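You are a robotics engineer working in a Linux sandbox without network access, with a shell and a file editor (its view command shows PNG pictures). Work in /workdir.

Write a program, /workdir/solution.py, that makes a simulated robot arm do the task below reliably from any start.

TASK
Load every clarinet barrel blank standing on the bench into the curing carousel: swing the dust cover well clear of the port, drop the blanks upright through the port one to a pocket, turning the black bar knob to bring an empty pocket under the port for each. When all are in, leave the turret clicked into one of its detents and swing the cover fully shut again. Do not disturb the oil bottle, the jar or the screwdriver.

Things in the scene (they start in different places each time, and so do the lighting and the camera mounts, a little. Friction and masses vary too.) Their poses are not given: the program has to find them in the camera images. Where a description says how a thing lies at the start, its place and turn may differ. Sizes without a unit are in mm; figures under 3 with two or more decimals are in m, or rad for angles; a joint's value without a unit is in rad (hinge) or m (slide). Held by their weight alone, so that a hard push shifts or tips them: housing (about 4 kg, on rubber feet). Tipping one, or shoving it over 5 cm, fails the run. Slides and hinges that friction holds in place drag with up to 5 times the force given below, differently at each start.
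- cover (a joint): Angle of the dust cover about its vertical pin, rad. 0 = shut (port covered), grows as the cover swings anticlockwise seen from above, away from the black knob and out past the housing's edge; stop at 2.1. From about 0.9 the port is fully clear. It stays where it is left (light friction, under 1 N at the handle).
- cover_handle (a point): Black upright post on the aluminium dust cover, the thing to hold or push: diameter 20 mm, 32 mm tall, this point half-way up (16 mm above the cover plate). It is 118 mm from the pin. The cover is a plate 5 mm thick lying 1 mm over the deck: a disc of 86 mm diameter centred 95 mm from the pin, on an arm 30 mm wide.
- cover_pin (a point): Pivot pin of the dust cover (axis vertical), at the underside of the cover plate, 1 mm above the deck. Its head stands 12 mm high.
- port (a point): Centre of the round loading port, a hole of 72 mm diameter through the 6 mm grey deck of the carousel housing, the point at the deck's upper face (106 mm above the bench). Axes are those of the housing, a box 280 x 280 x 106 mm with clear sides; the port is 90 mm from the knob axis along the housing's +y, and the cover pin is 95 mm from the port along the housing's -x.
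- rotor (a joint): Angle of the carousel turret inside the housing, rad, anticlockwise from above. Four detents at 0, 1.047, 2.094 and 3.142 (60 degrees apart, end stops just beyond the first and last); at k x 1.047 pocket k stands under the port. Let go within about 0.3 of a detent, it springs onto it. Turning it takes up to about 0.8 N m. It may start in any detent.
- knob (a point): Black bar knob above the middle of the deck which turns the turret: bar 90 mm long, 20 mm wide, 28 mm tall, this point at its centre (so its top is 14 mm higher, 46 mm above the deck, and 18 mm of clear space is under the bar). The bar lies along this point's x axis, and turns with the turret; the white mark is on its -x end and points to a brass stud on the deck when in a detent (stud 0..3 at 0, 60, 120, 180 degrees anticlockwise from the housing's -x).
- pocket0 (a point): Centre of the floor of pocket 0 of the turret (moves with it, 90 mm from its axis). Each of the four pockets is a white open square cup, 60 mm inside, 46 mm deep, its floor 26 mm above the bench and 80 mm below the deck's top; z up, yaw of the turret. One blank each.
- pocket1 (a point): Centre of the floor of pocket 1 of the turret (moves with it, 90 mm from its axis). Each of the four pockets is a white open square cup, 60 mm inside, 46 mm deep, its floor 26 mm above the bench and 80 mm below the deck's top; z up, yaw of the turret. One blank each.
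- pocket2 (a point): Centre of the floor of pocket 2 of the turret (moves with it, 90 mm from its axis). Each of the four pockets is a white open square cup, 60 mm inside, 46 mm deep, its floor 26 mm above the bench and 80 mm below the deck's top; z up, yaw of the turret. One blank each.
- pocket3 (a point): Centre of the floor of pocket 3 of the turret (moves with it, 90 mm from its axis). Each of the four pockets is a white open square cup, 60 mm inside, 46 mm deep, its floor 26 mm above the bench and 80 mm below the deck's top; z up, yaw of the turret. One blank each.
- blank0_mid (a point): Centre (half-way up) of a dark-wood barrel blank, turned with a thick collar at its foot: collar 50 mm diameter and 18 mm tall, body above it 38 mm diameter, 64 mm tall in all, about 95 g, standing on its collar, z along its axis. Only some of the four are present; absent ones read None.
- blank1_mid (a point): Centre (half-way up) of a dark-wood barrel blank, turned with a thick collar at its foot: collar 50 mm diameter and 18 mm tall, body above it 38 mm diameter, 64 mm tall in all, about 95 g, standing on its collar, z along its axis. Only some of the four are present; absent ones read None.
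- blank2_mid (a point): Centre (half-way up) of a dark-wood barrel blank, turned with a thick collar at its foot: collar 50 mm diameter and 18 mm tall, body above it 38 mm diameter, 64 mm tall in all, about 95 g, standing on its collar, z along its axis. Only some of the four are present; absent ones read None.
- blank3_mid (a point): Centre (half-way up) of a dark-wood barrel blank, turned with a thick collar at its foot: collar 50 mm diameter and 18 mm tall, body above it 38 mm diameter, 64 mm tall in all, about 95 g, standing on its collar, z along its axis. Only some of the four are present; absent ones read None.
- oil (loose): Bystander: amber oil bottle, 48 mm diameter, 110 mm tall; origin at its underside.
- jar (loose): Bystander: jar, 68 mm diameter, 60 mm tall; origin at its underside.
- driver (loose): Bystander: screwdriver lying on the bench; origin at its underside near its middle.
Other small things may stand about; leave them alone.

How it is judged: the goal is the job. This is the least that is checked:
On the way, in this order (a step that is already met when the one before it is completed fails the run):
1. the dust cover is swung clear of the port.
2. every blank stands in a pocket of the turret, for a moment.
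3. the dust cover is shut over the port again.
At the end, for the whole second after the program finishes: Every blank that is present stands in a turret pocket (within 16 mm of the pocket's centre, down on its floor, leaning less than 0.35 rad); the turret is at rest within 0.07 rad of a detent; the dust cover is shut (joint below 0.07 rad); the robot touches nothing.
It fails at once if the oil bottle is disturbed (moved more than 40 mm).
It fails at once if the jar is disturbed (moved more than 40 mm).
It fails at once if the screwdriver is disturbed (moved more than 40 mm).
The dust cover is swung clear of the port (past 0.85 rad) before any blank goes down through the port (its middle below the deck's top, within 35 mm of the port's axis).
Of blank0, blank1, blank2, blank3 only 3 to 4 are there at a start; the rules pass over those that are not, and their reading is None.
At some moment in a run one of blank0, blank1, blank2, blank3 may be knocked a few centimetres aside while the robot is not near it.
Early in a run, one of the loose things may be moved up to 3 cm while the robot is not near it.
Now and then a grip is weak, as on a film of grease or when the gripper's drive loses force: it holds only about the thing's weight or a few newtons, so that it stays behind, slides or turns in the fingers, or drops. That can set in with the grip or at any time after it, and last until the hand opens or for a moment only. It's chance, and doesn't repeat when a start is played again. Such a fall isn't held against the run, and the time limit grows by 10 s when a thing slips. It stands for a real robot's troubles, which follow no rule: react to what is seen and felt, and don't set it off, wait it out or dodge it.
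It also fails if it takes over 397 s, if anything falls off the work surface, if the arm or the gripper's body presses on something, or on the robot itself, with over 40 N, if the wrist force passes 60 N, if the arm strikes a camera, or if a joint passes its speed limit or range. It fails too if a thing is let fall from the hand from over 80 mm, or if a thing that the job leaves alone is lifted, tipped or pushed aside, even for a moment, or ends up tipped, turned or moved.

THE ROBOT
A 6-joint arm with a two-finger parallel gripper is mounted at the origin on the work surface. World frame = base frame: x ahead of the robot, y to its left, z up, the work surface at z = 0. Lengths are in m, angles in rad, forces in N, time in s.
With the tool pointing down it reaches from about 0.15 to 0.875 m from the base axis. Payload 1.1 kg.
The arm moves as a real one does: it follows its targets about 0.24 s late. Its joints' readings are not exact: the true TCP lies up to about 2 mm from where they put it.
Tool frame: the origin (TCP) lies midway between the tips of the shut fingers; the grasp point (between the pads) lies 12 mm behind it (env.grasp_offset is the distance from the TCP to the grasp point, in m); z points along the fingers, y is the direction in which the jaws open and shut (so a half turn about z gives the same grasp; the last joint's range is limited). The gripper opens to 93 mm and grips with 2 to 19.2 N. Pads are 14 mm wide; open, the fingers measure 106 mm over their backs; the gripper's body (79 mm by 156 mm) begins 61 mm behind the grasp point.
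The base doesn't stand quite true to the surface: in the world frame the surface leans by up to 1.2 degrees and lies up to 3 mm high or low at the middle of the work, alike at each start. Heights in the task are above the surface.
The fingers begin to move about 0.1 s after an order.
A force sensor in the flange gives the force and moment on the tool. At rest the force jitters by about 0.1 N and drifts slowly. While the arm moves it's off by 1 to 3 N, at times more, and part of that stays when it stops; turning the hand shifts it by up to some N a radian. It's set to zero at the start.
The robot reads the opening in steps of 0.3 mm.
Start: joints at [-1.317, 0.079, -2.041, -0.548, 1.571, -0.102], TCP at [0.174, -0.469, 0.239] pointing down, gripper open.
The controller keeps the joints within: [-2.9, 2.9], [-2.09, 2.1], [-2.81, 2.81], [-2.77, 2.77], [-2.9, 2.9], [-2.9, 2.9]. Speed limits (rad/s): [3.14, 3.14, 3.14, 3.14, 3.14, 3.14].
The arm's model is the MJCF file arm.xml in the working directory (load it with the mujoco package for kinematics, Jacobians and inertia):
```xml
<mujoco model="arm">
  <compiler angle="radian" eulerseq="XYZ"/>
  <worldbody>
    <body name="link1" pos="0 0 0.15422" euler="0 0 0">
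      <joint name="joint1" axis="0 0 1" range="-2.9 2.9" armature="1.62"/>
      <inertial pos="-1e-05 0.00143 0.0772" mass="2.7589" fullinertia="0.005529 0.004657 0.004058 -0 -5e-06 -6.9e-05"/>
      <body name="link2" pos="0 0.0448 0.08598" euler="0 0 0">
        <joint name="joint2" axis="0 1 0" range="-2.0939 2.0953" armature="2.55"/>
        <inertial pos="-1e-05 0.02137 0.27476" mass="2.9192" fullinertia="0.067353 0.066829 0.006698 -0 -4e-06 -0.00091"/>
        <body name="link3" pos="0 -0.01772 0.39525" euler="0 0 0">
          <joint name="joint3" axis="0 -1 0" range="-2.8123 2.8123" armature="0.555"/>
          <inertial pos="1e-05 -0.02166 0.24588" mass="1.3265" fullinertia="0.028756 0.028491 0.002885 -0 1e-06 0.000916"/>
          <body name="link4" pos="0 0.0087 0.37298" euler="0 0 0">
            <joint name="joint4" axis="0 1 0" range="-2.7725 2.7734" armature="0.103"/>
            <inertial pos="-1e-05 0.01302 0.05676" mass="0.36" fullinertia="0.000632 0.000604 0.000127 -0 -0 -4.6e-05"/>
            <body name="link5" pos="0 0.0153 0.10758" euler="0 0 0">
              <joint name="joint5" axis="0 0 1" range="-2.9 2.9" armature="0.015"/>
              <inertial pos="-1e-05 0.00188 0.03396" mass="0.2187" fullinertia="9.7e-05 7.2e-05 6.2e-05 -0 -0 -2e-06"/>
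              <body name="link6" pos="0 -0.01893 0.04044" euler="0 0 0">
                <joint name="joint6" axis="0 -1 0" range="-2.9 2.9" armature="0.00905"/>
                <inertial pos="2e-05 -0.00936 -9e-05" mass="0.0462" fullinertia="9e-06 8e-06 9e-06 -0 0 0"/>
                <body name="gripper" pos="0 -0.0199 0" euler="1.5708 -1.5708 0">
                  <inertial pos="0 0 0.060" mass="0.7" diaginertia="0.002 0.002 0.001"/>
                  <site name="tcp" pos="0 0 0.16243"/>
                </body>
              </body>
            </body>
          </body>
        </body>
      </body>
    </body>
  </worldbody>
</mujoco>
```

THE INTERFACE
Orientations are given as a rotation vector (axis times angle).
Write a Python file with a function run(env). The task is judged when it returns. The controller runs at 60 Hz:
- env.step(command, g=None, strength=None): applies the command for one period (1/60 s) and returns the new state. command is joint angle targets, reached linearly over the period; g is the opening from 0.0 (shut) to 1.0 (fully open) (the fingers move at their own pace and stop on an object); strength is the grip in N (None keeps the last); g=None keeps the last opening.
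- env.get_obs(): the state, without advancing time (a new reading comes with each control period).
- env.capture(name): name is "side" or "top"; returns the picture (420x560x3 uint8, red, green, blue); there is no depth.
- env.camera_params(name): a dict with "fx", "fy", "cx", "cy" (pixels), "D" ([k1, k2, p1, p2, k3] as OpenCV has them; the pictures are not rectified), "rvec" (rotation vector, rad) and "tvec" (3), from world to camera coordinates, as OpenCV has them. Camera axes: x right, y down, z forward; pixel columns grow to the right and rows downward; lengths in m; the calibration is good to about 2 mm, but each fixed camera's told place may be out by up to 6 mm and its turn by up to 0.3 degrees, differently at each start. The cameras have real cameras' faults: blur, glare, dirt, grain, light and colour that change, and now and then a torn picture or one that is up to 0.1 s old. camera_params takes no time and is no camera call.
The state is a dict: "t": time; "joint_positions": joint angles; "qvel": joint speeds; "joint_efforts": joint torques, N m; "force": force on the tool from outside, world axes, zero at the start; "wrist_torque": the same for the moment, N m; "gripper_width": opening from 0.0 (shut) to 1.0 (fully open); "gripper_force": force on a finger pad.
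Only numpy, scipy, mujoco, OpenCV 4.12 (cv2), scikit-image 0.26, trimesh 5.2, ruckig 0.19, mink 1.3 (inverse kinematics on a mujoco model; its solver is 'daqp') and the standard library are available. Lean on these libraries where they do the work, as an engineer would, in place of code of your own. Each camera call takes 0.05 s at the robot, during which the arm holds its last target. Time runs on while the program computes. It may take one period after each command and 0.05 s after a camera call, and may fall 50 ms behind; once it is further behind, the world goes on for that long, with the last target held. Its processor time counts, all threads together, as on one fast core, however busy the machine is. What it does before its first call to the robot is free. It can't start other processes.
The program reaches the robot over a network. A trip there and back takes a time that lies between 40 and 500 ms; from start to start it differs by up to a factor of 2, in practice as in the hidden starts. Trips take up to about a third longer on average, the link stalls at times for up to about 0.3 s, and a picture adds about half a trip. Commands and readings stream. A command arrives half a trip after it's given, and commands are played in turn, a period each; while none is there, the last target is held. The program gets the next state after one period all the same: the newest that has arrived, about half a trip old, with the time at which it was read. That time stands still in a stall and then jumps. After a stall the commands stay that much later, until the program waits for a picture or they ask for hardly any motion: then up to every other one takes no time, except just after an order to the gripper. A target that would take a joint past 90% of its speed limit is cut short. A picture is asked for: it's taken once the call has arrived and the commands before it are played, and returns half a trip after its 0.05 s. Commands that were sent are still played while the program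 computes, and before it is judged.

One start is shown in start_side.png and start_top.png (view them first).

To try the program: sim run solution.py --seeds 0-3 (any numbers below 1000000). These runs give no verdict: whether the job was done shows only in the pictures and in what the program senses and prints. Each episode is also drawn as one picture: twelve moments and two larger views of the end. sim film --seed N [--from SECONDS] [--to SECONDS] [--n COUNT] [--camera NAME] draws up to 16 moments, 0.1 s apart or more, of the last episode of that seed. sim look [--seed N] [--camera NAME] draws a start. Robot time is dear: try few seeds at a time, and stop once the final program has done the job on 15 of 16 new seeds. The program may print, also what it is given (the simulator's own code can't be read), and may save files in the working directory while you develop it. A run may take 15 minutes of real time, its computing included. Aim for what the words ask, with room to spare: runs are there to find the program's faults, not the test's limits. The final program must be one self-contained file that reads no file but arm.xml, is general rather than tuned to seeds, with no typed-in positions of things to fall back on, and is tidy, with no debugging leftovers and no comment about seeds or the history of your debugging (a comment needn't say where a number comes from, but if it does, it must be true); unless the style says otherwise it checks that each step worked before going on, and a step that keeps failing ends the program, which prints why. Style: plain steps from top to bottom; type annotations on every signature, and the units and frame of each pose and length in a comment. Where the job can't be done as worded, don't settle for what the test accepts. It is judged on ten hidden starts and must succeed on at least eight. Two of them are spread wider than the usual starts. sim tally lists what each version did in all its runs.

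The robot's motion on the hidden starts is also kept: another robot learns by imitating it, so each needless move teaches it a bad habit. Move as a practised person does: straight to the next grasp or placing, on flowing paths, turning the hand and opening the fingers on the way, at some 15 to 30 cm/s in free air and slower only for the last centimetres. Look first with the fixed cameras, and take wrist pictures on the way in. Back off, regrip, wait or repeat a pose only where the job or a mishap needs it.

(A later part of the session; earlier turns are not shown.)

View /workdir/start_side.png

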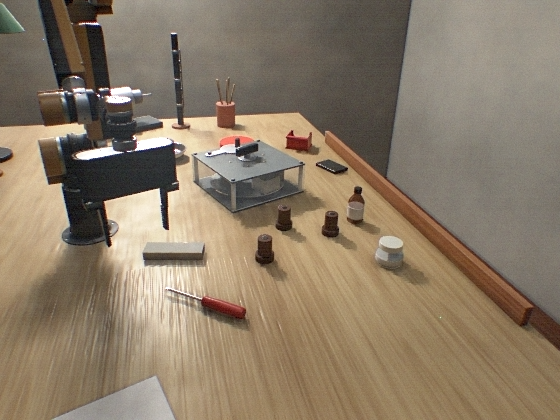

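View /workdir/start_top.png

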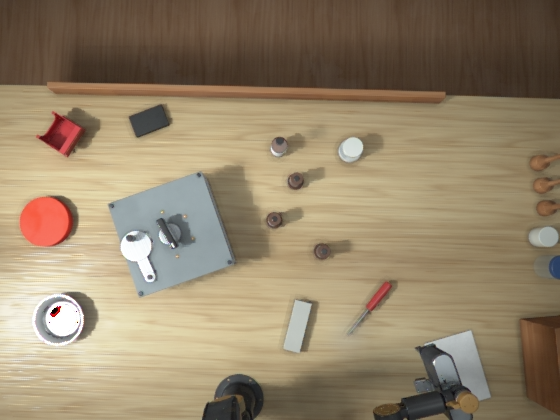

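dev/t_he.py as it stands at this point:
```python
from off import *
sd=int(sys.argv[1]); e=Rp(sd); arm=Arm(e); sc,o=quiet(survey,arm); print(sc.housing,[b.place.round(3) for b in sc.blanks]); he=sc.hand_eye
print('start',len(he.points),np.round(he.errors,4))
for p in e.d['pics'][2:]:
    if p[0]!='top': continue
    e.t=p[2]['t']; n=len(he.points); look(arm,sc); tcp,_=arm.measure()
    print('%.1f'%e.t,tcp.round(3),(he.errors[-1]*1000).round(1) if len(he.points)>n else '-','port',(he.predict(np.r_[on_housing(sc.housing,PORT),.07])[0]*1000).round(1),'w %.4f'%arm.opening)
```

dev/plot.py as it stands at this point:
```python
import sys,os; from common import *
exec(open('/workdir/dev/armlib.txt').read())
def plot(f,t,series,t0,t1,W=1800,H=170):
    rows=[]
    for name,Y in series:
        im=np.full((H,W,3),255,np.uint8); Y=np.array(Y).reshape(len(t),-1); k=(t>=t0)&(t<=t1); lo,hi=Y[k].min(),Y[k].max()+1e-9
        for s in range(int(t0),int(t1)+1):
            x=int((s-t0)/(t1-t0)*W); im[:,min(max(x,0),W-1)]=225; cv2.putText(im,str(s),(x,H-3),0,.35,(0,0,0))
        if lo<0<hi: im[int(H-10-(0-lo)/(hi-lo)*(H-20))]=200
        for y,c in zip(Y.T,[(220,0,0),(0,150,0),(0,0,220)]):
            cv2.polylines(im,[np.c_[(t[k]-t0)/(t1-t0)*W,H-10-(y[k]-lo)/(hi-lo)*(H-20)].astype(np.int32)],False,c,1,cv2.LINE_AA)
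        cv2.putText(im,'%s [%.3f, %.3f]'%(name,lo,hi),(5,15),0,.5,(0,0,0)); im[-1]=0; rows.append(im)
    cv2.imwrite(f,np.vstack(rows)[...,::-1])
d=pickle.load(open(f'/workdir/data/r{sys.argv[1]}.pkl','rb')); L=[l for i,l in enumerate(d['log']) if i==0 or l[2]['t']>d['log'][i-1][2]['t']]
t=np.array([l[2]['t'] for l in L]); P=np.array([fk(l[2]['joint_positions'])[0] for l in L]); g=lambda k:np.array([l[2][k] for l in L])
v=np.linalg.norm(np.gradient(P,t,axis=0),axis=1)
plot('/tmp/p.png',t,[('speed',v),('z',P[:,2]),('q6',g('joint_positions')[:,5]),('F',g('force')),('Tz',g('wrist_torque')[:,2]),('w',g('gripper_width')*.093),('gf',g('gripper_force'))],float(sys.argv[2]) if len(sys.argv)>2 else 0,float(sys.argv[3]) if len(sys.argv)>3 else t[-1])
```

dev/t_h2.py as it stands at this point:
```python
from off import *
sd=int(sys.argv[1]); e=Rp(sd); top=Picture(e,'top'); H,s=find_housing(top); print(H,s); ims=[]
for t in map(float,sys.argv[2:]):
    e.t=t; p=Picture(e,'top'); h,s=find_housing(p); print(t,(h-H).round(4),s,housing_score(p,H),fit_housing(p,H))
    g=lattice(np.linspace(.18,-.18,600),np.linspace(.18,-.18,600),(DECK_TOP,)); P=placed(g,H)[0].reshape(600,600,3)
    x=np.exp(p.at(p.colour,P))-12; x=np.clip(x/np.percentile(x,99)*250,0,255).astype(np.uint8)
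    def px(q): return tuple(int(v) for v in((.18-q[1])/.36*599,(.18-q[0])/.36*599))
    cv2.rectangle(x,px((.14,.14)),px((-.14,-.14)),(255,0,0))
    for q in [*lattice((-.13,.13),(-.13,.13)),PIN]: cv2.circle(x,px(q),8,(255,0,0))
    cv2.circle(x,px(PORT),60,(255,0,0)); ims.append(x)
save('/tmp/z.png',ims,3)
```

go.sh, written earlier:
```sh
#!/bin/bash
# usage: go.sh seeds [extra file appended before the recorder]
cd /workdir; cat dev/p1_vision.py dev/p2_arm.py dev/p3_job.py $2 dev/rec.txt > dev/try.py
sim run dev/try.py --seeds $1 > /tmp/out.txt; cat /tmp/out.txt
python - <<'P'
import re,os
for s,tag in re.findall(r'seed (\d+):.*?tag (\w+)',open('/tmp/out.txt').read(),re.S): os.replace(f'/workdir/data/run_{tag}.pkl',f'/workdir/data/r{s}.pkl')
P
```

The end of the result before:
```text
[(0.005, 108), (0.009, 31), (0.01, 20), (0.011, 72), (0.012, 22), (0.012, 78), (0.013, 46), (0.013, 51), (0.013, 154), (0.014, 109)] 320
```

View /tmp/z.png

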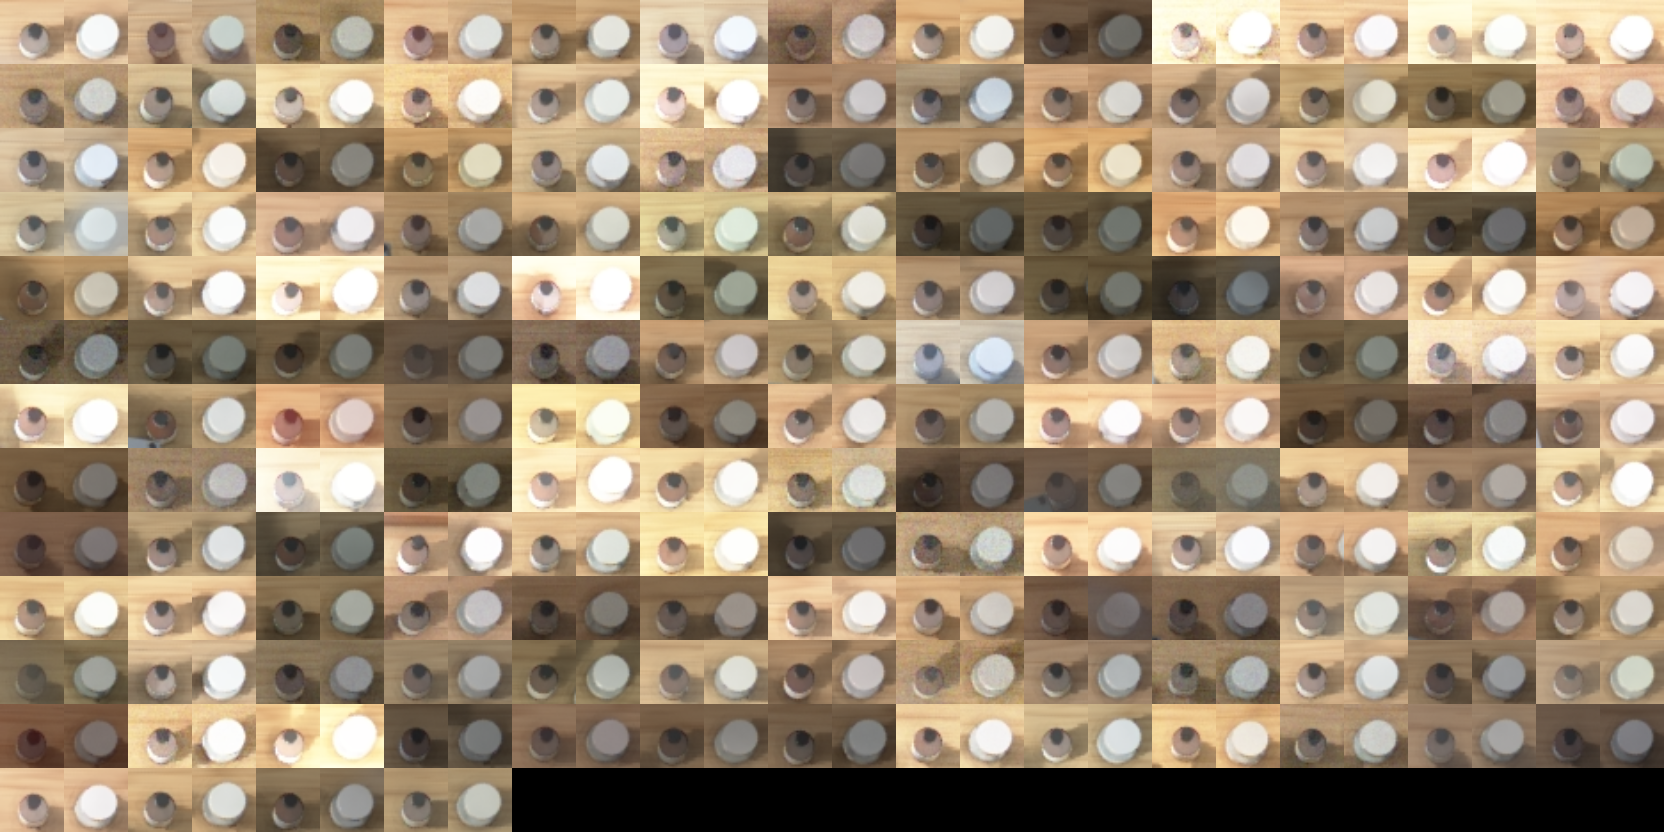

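```bash
cd /workdir && dev/go.sh 116 && dev/go.sh 152
```

```text
seed 116: ran (64.8 s, 0.43 s of it while the program computed)
  peaks (forces smoothed over 0.04 s; joint_speed as a share of its limit): {'wrist_N': 14.4, 'joint_speed': 0.62}
  printed:
      0.0 s  4 blanks; turret at 2.34, cover at 0.22 rad
      8.3 s  cover swung to 1.25 rad
     20.4 s  pocket 3 loaded
     31.3 s  pocket 2 loaded
     43.6 s  pocket 1 loaded
     55.8 s  pocket 0 loaded
     60.4 s  cover swung to -0.01 rad
     62.8 s  cover at 0.010 rad, turret in detent 0, 0 blanks left on the bench
     62.8 s  done
    tag 3b409111
seed 116 drawn, picture: /workdir/pics/film_186_116.png
1 run
seed 152: ran (88.7 s, 0.63 s of it while the program computed)
  peaks (forces smoothed over 0.04 s; joint_speed as a share of its limit): {'wrist_N': 27.62, 'joint_speed': 0.61}
  printed:
      0.0 s  4 blanks; turret at 0.88, cover at 0.12 rad
      7.8 s  cover swung to 1.25 rad
     19.8 s  pocket 0 loaded
     30.8 s  the blank caught on the way in: setting it down again
     36.9 s  the blank stands at [ 0.528 -0.339  0.   ]
     46.5 s  the blank slipped out of the fingers
     48.6 s  the blank stands at [ 0.637 -0.289  0.   ]
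     56.1 s  pocket 1 loaded
     67.4 s  pocket 2 loaded
     79.9 s  pocket 3 loaded
     84.3 s  cover swung to -0.01 rad
     86.6 s  cover at 0.015 rad, turret in detent 3, 0 blanks left on the bench
     86.6 s  done
    tag 5a32b8a3
seed 152 drawn, picture: /workdir/pics/film_187_152.png
1 run
```

```bash
cd /workdir/dev && python t_he.py 152; python plot.py 152 10 57; python t_h2.py 152 0 26.5 43
```

View /tmp/p.png

View /tmp/z.png

```text
[0.58820926 0.09093666 0.41071878] [array([ 0.638, -0.291,  0.   ]), array([ 0.347, -0.419,  0.   ]), array([ 0.52 , -0.318,  0.   ]), array([ 0.522, -0.195,  0.   ])]
start 1 [[-0.0104  0.0014]]
4.9 [0.575 0.192 0.167] [-13.6  -6.1] port [-13.9  -5. ] w 0.0461
6.3 [0.576 0.194 0.123] - port [-13.9  -5. ] w 0.0196
10.5 [0.598 0.093 0.169] - port [-13.9  -5. ] w 0.0720
13.3 [0.598 0.092 0.132] [-10.8  -1.5] port [-12.6  -3.5] w 0.0720
16.2 [ 0.534 -0.194  0.043] [-11.5  -0.1] port [-12.6  -3.4] w 0.0413
23.6 [0.599 0.092 0.132] [-10.7  -1.2] port [-12.2  -2.9] w 0.0720
26.9 [ 0.532 -0.318  0.043] [-12.    0.4] port [-12.2  -2.9] w 0.0486
36.9 [ 0.377 -0.226  0.2  ] [-9.7  0.4] port [-12.3  -3. ] w 0.0581
40.2 [0.598 0.09  0.167] [-13.7  -4.2] port [-12.5  -3.2] w 0.0720
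42.2 [0.599 0.092 0.132] [-10.8  -0.7] port [-12.2  -2.8] w 0.0720
45.4 [ 0.651 -0.291  0.043] [-12.5   0.3] port [-12.2  -2.8] w 0.0376
48.6 [ 0.465 -0.154  0.2  ] [-10.    0.7] port [-12.3  -3. ] w 0.0006
49.7 [ 0.465 -0.154  0.2  ] [-10.3   0.7] port [-12.3  -3.1] w 0.0006
52.2 [ 0.65  -0.289  0.043] [-12.5   0.3] port [-12.3  -3.1] w 0.0376
60.0 [0.599 0.092 0.132] [-11.1  -0.7] port [-12.2  -2.8] w 0.0720
63.6 [ 0.541 -0.34   0.043] [-12.    0.2] port [-12.2  -2.8] w 0.0376
71.7 [0.6   0.092 0.132] [-11.2  -2. ] port [-12.1  -2.8] w 0.0720
75.8 [ 0.367 -0.401  0.043] [-11.6   0.5] port [-12.2  -2.8] w 0.0376
82.3 [0.471 0.254 0.123] [-9.6 -1.4] port [-11.7  -2. ] w 0.0196
86.6 [0.413 0.129 0.2  ] [-9.  -0.1] port [-11.7  -2.1] w 0.0360
[0.58820926 0.09093666 0.41071878] 1.7821874618530273
0.0 [0. 0. 0.] 1.7821874618530273 [1.7821875] (array([0.58820926, 0.09093666, 0.41071878]), 1.7821874618530273)
26.5 [ 0.     -0.0003 -0.0012] 1.7785580158233643 [1.7779974] (array([0.58820926, 0.09068666, 0.40946878]), 1.7785580158233643)
43.0 [ 0.0002  0.0007 -0.0049] 1.6836025714874268 [1.6642914] (array([0.58845926, 0.09168666, 0.40571878]), 1.6836867332458496)
```

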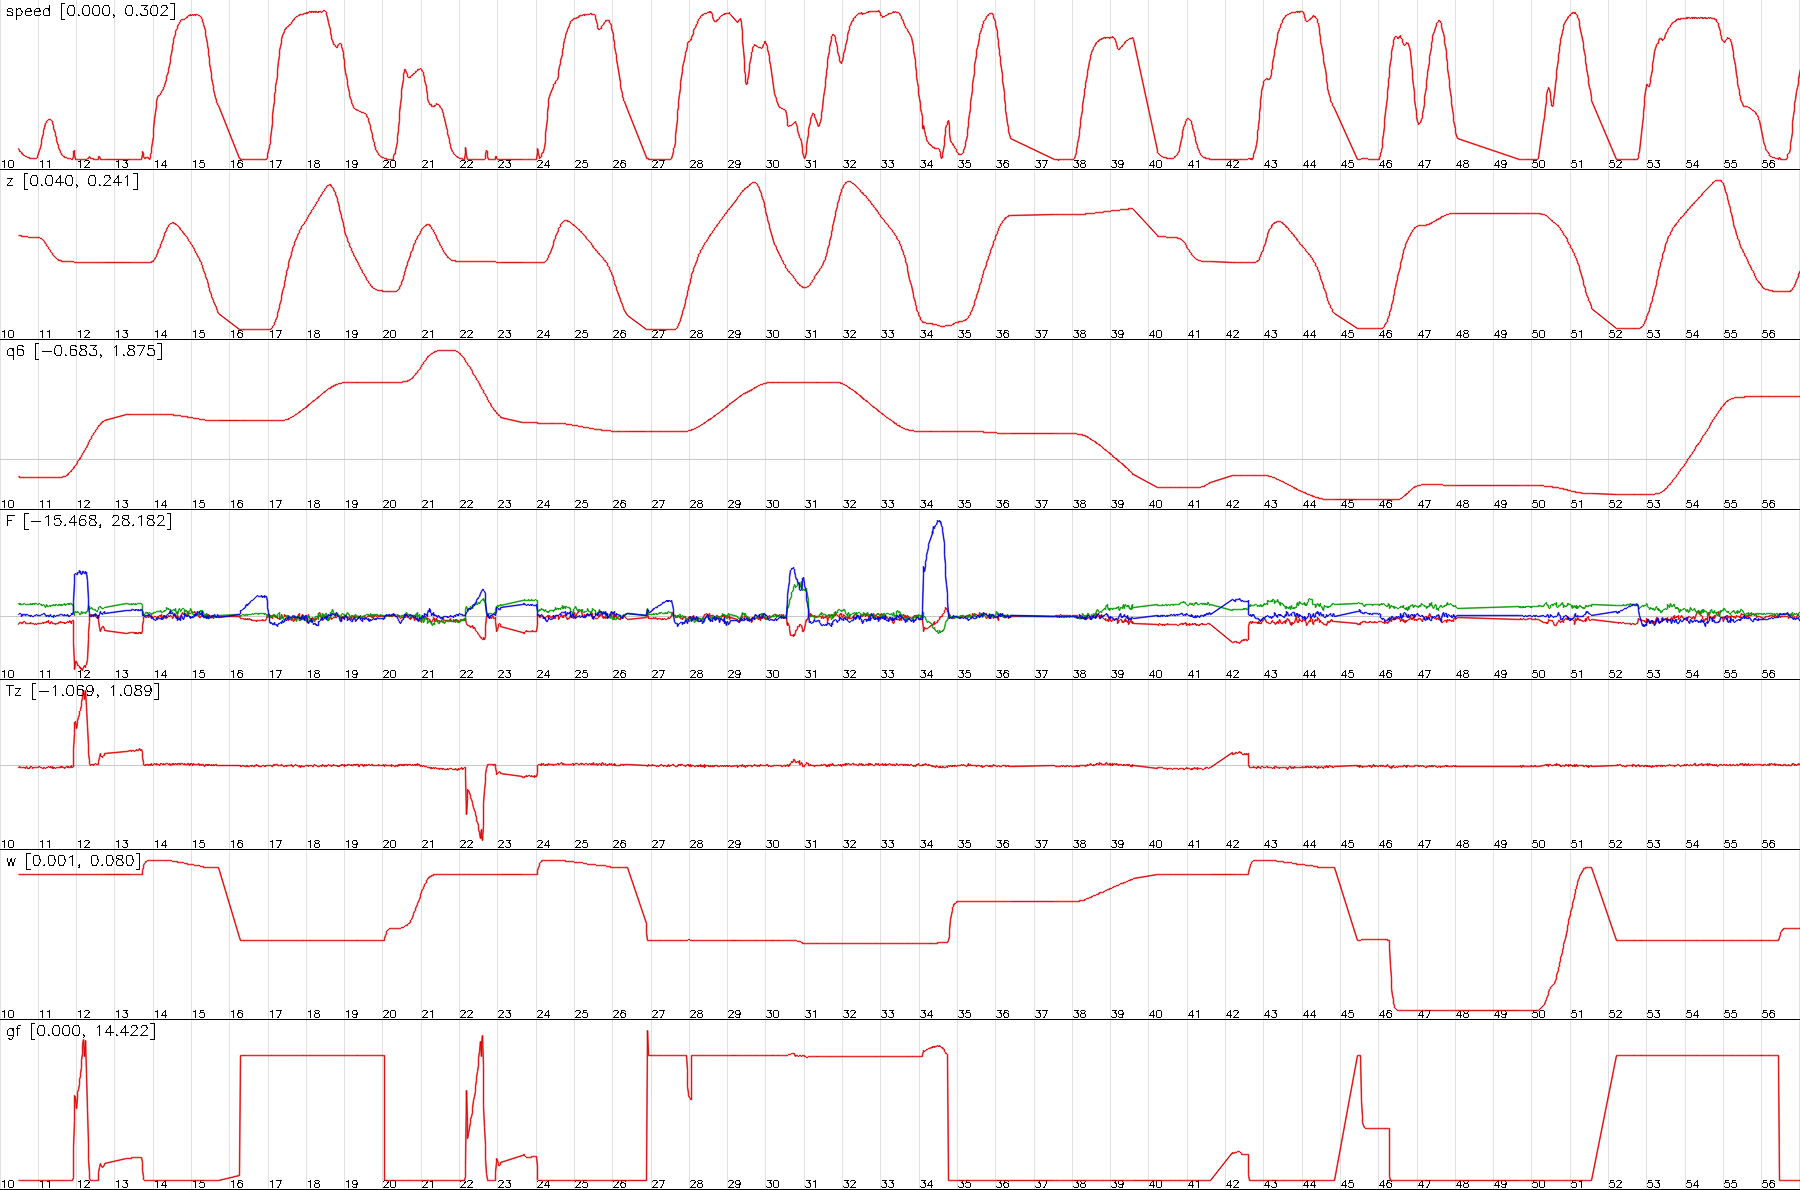

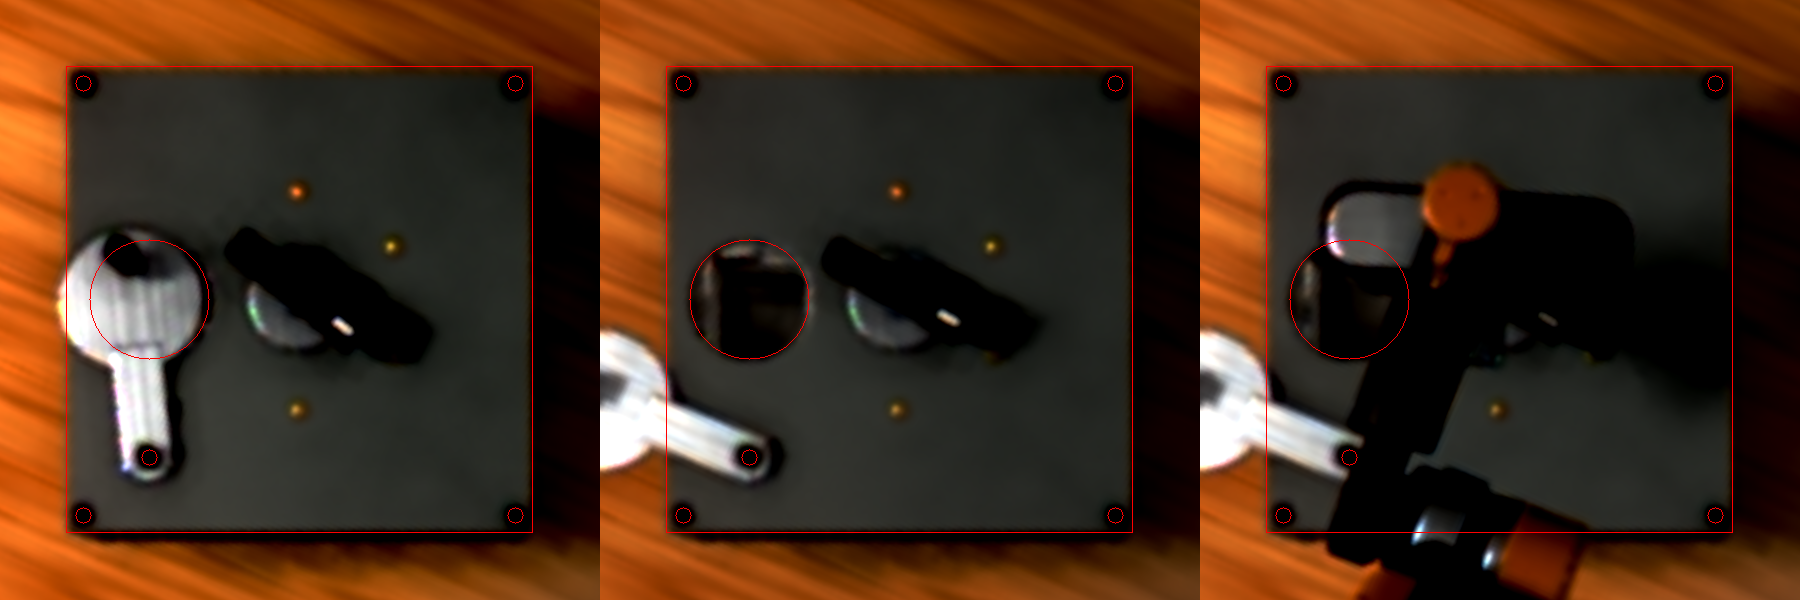

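```bash
cd /workdir && awk 'length>100{print FILENAME": "FNR": "length}' solution.py; md5sum solution.py && sim run solution.py --seeds 200-203
```

```text
e010b84483f81a8478c296c095e9d5b9  solution.py
seed 200: ran (51.69 s, 0.23 s of it while the program computed)
  peaks (forces smoothed over 0.04 s; joint_speed as a share of its limit): {'wrist_N': 23.34, 'joint_speed': 0.62}
  printed:
      0.0 s  3 blanks; turret at 2.34, cover at 0.22 rad
      4.7 s  the housing has been moved by 31 mm
      8.1 s  cover swung to 1.25 rad
     19.4 s  pocket 2 loaded
     31.2 s  pocket 1 loaded
     43.2 s  pocket 0 loaded
     47.7 s  cover swung to -0.01 rad
     49.9 s  cover at 0.015 rad, turret in detent 0, 0 blanks left on the bench
     49.9 s  done
seed 201: ran (51.64 s, 0.28 s of it while the program computed)
  peaks (forces smoothed over 0.04 s; joint_speed as a share of its limit): {'wrist_N': 14.77, 'joint_speed': 0.61}
  printed:
      0.0 s  3 blanks; turret at 1.12, cover at 0.13 rad
      8.0 s  cover swung to 1.25 rad
     19.1 s  pocket 1 loaded
     30.2 s  pocket 2 loaded
     42.7 s  pocket 3 loaded
     47.3 s  cover swung to -0.01 rad
     49.7 s  cover at 0.025 rad, turret in detent 3, 0 blanks left on the bench
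     49.7 s  done
seed 202: ran (62.44 s, 0.32 s of it while the program computed)
  peaks (forces smoothed over 0.04 s; joint_speed as a share of its limit): {'wrist_N': 21.8, 'joint_speed': 0.63}
  printed:
      0.0 s  4 blanks; turret at 2.16, cover at 0.17 rad
      7.7 s  cover swung to 1.25 rad
     19.7 s  pocket 3 loaded
     30.3 s  pocket 2 loaded
     42.5 s  pocket 1 loaded
     53.7 s  pocket 0 loaded
     58.4 s  cover swung to -0.01 rad
     60.7 s  cover at 0.010 rad, turret in detent 0, 0 blanks left on the bench
     60.7 s  done
seed 203: ran (49.56 s, 0.22 s of it while the program computed)
  peaks (forces smoothed over 0.04 s; joint_speed as a share of its limit): {'wrist_N': 12.06, 'joint_speed': 0.61}
  printed:
      0.0 s  3 blanks; turret at 1.20, cover at 0.20 rad
      7.8 s  cover swung to 1.25 rad
     18.1 s  pocket 1 loaded
     29.0 s  pocket 2 loaded
     41.0 s  pocket 3 loaded
     45.6 s  cover swung to -0.01 rad
     47.9 s  cover at 0.030 rad, turret in detent 3, 0 blanks left on the bench
     47.9 s  done
seed 200 drawn, picture: /workdir/pics/film_191_200.png
seed 201 drawn, picture: /workdir/pics/film_191_201.png
seed 202 drawn, picture: /workdir/pics/film_191_202.png
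seed 203 drawn, picture: /workdir/pics/film_191_203.png
4 run
```

```bash
cd /workdir && cat > dev/ends.py <<'P'
import sys,cv2,glob,os,numpy as np
rows=[]
for s in sys.argv[1:]:
    im=cv2.imread(max(glob.glob(f'/workdir/pics/film_*_{s}.png'),key=os.path.getmtime))
    first=cv2.resize(im[60:210,70:270],(440,330),interpolation=cv2.INTER_CUBIC)
    top=im[675+100:675+380,80:480]; side=im[675+130:675+410,760:1100]; z=cv2.resize(im[675+160:675+270,820:980],None,fx=3,fy=3,interpolation=cv2.INTER_CUBIC)
    r=np.hstack([cv2.resize(x,(x.shape[1]*330//x.shape[0],330)) for x in(first,top,side,z)]); cv2.putText(r,s,(5,25),0,.9,(0,255,255),2); rows.append(r)
cv2.imwrite('/tmp/z.png',np.vstack(rows))
P
python dev/ends.py 200 201 202 203
```

View /tmp/z.png

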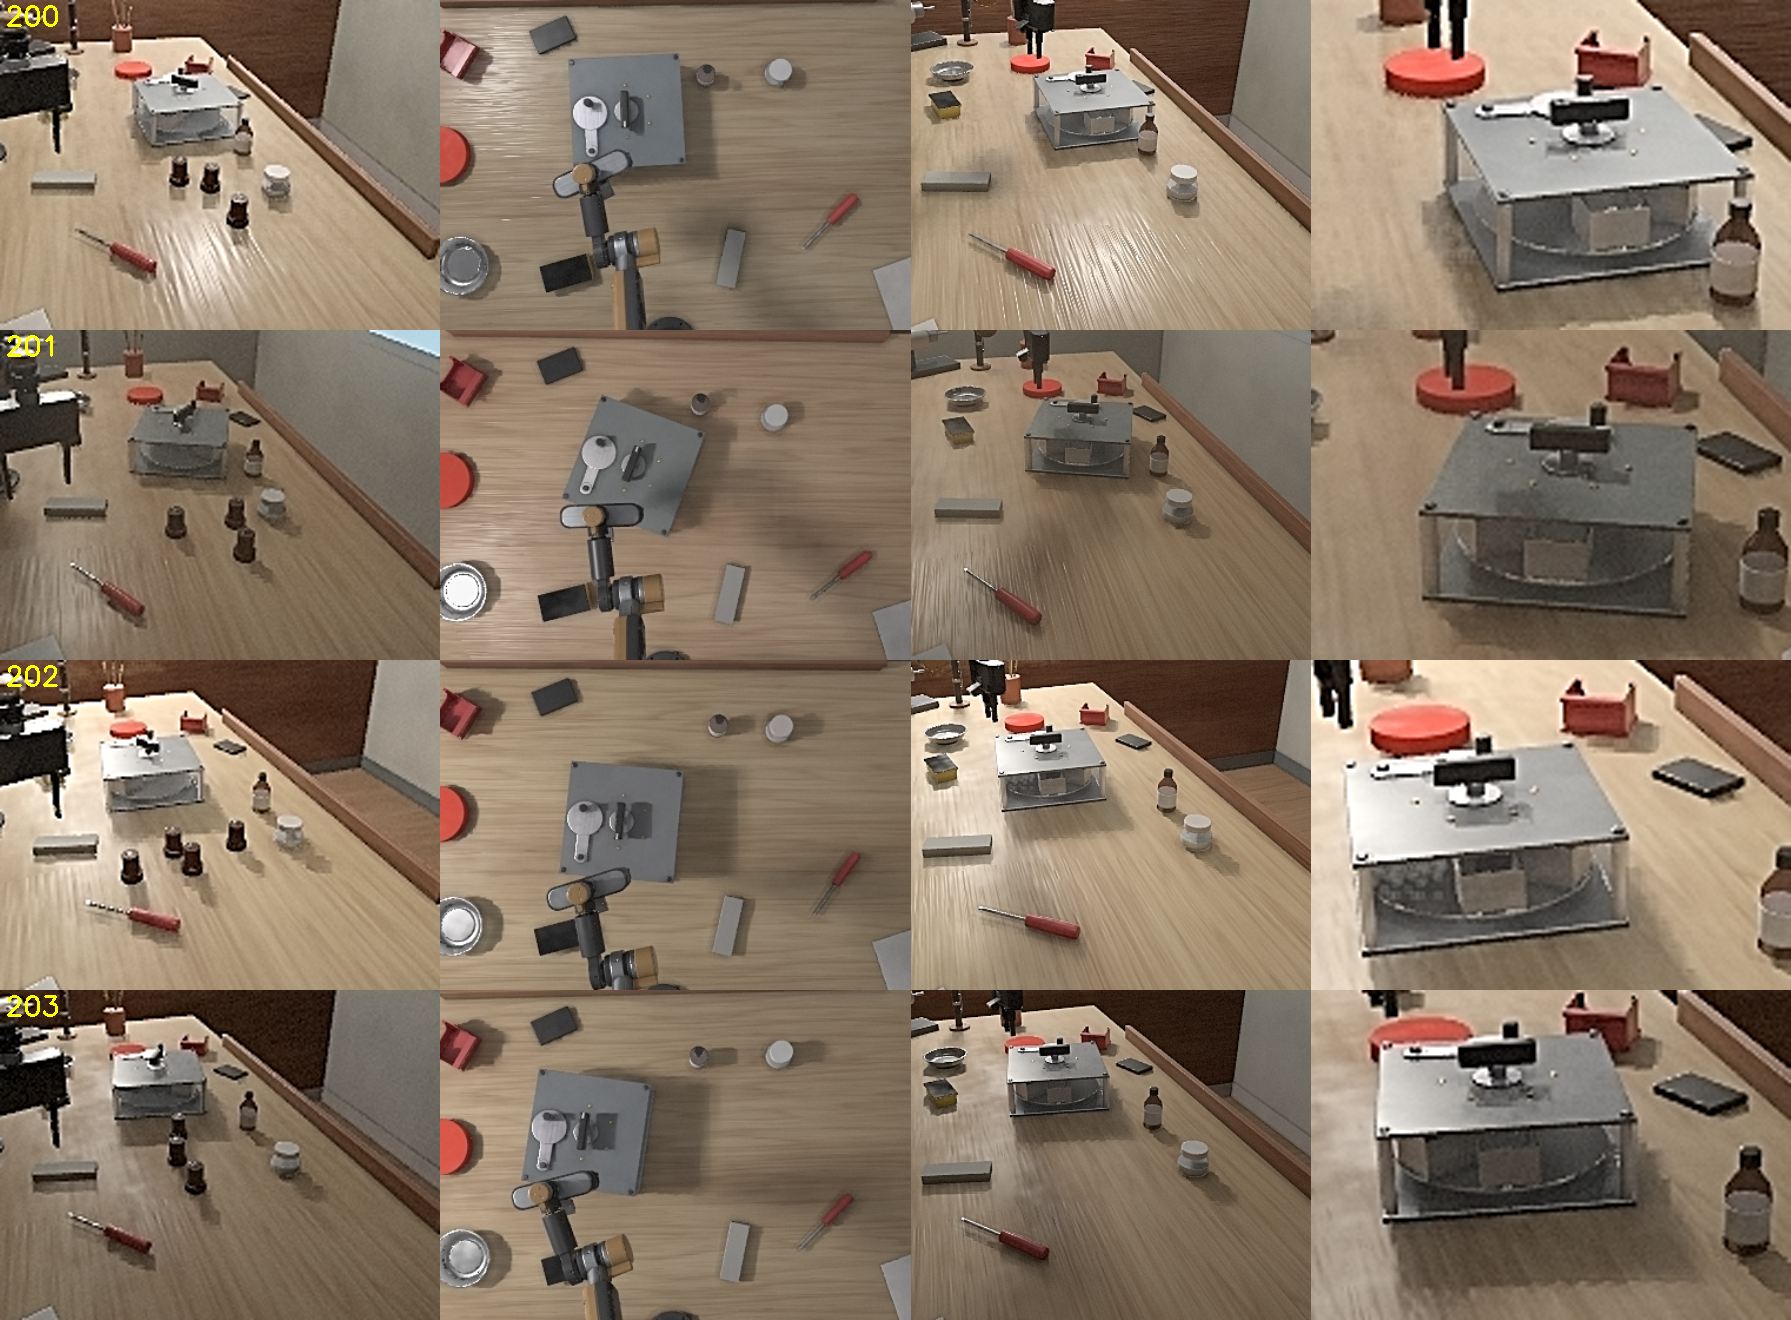

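```bash
cd /workdir && sim run solution.py --seeds 204-207 | grep -v "loaded\|swung\|drawn"; python dev/ends.py 204 205 206 207
```

View /tmp/z.png

```text
seed 204: ran (64.58 s, 0.3 s of it while the program computed)
  peaks (forces smoothed over 0.04 s; joint_speed as a share of its limit): {'wrist_N': 24.26, 'joint_speed': 0.62}
  printed:
      0.0 s  4 blanks; turret at 2.00, cover at 0.24 rad
     62.9 s  cover at 0.010 rad, turret in detent 0, 0 blanks left on the bench
     62.9 s  done
seed 205: ran (57.16 s, 1.05 s of it while the program computed)
  peaks (forces smoothed over 0.04 s; joint_speed as a share of its limit): {'wrist_N': 22.53, 'joint_speed': 0.62}
  printed:
      0.0 s  3 blanks; turret at 2.18, cover at 0.21 rad
     15.2 s  the blank was not between the fingers
     17.6 s  the blank stands at [ 0.433 -0.25   0.   ]
     55.5 s  cover at 0.010 rad, turret in detent 0, 0 blanks left on the bench
     55.5 s  done
seed 206: ran (49.36 s, 0.23 s of it while the program computed)
  peaks (forces smoothed over 0.04 s; joint_speed as a share of its limit): {'wrist_N': 22.67, 'joint_speed': 0.61}
  printed:
      0.0 s  3 blanks; turret at 0.86, cover at 0.07 rad
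     47.7 s  cover at 0.030 rad, turret in detent 3, 0 blanks left on the bench
     47.7 s  done
seed 207: ran (62.06 s, 0.24 s of it while the program computed)
  peaks (forces smoothed over 0.04 s; joint_speed as a share of its limit): {'wrist_N': 24.77, 'joint_speed': 0.62}
  printed:
      0.0 s  4 blanks; turret at 2.18, cover at 0.24 rad
     60.3 s  cover at 0.010 rad, turret in detent 0, 0 blanks left on the bench
     60.3 s  done
4 run
```

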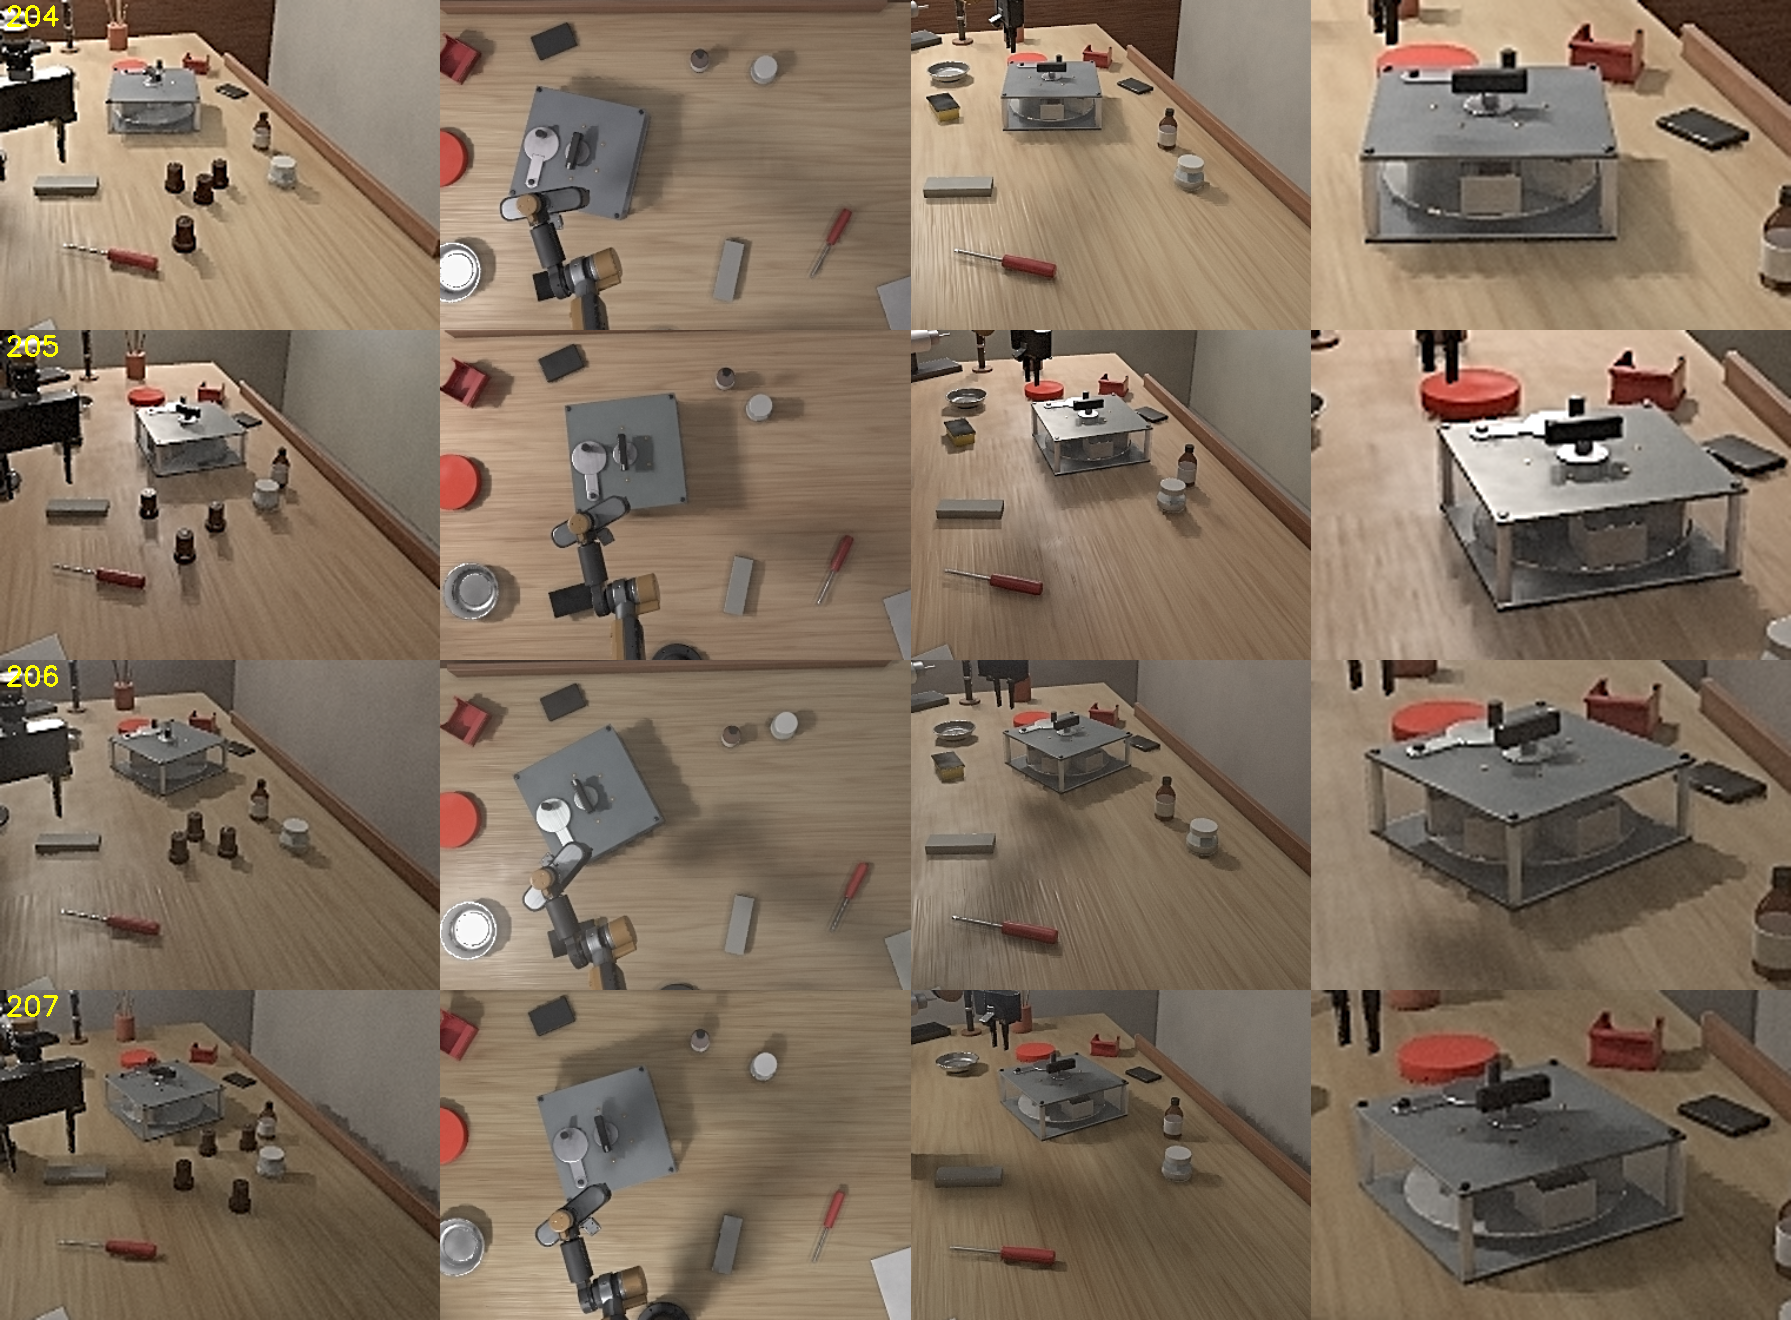

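```bash
cd /workdir && sim film --seed 205 --from 11.5 --to 16 --n 16 --camera top; python - <<'P'
import cv2,numpy as np,glob,os
fs=sorted(glob.glob('pics/part_*'),key=os.path.getmtime)[-1:]
im=cv2.imread(fs[0]); T=[im[r*225:(r+1)*225,c*300:(c+1)*300] for r in range(4) for c in range(4)]
Z=[np.vstack([cv2.resize(t[:14,:120],None,fx=3,fy=2),cv2.resize(t[80:160,100:220],None,fx=3,fy=3,interpolation=cv2.INTER_CUBIC)]) for t in T]
cv2.imwrite('/tmp/z.png',np.vstack([np.hstack(Z[i:i+4]) for i in range(0,16,4)]))
P
dev/go.sh 206 | grep peaks; cd dev; python plot.py 206 0 48
```

View /tmp/z.png

View /tmp/p.png

```text
picture: /workdir/pics/part_9_205.png
  peaks (forces smoothed over 0.04 s; joint_speed as a share of its limit): {'wrist_N': 22.67, 'joint_speed': 0.61}
```

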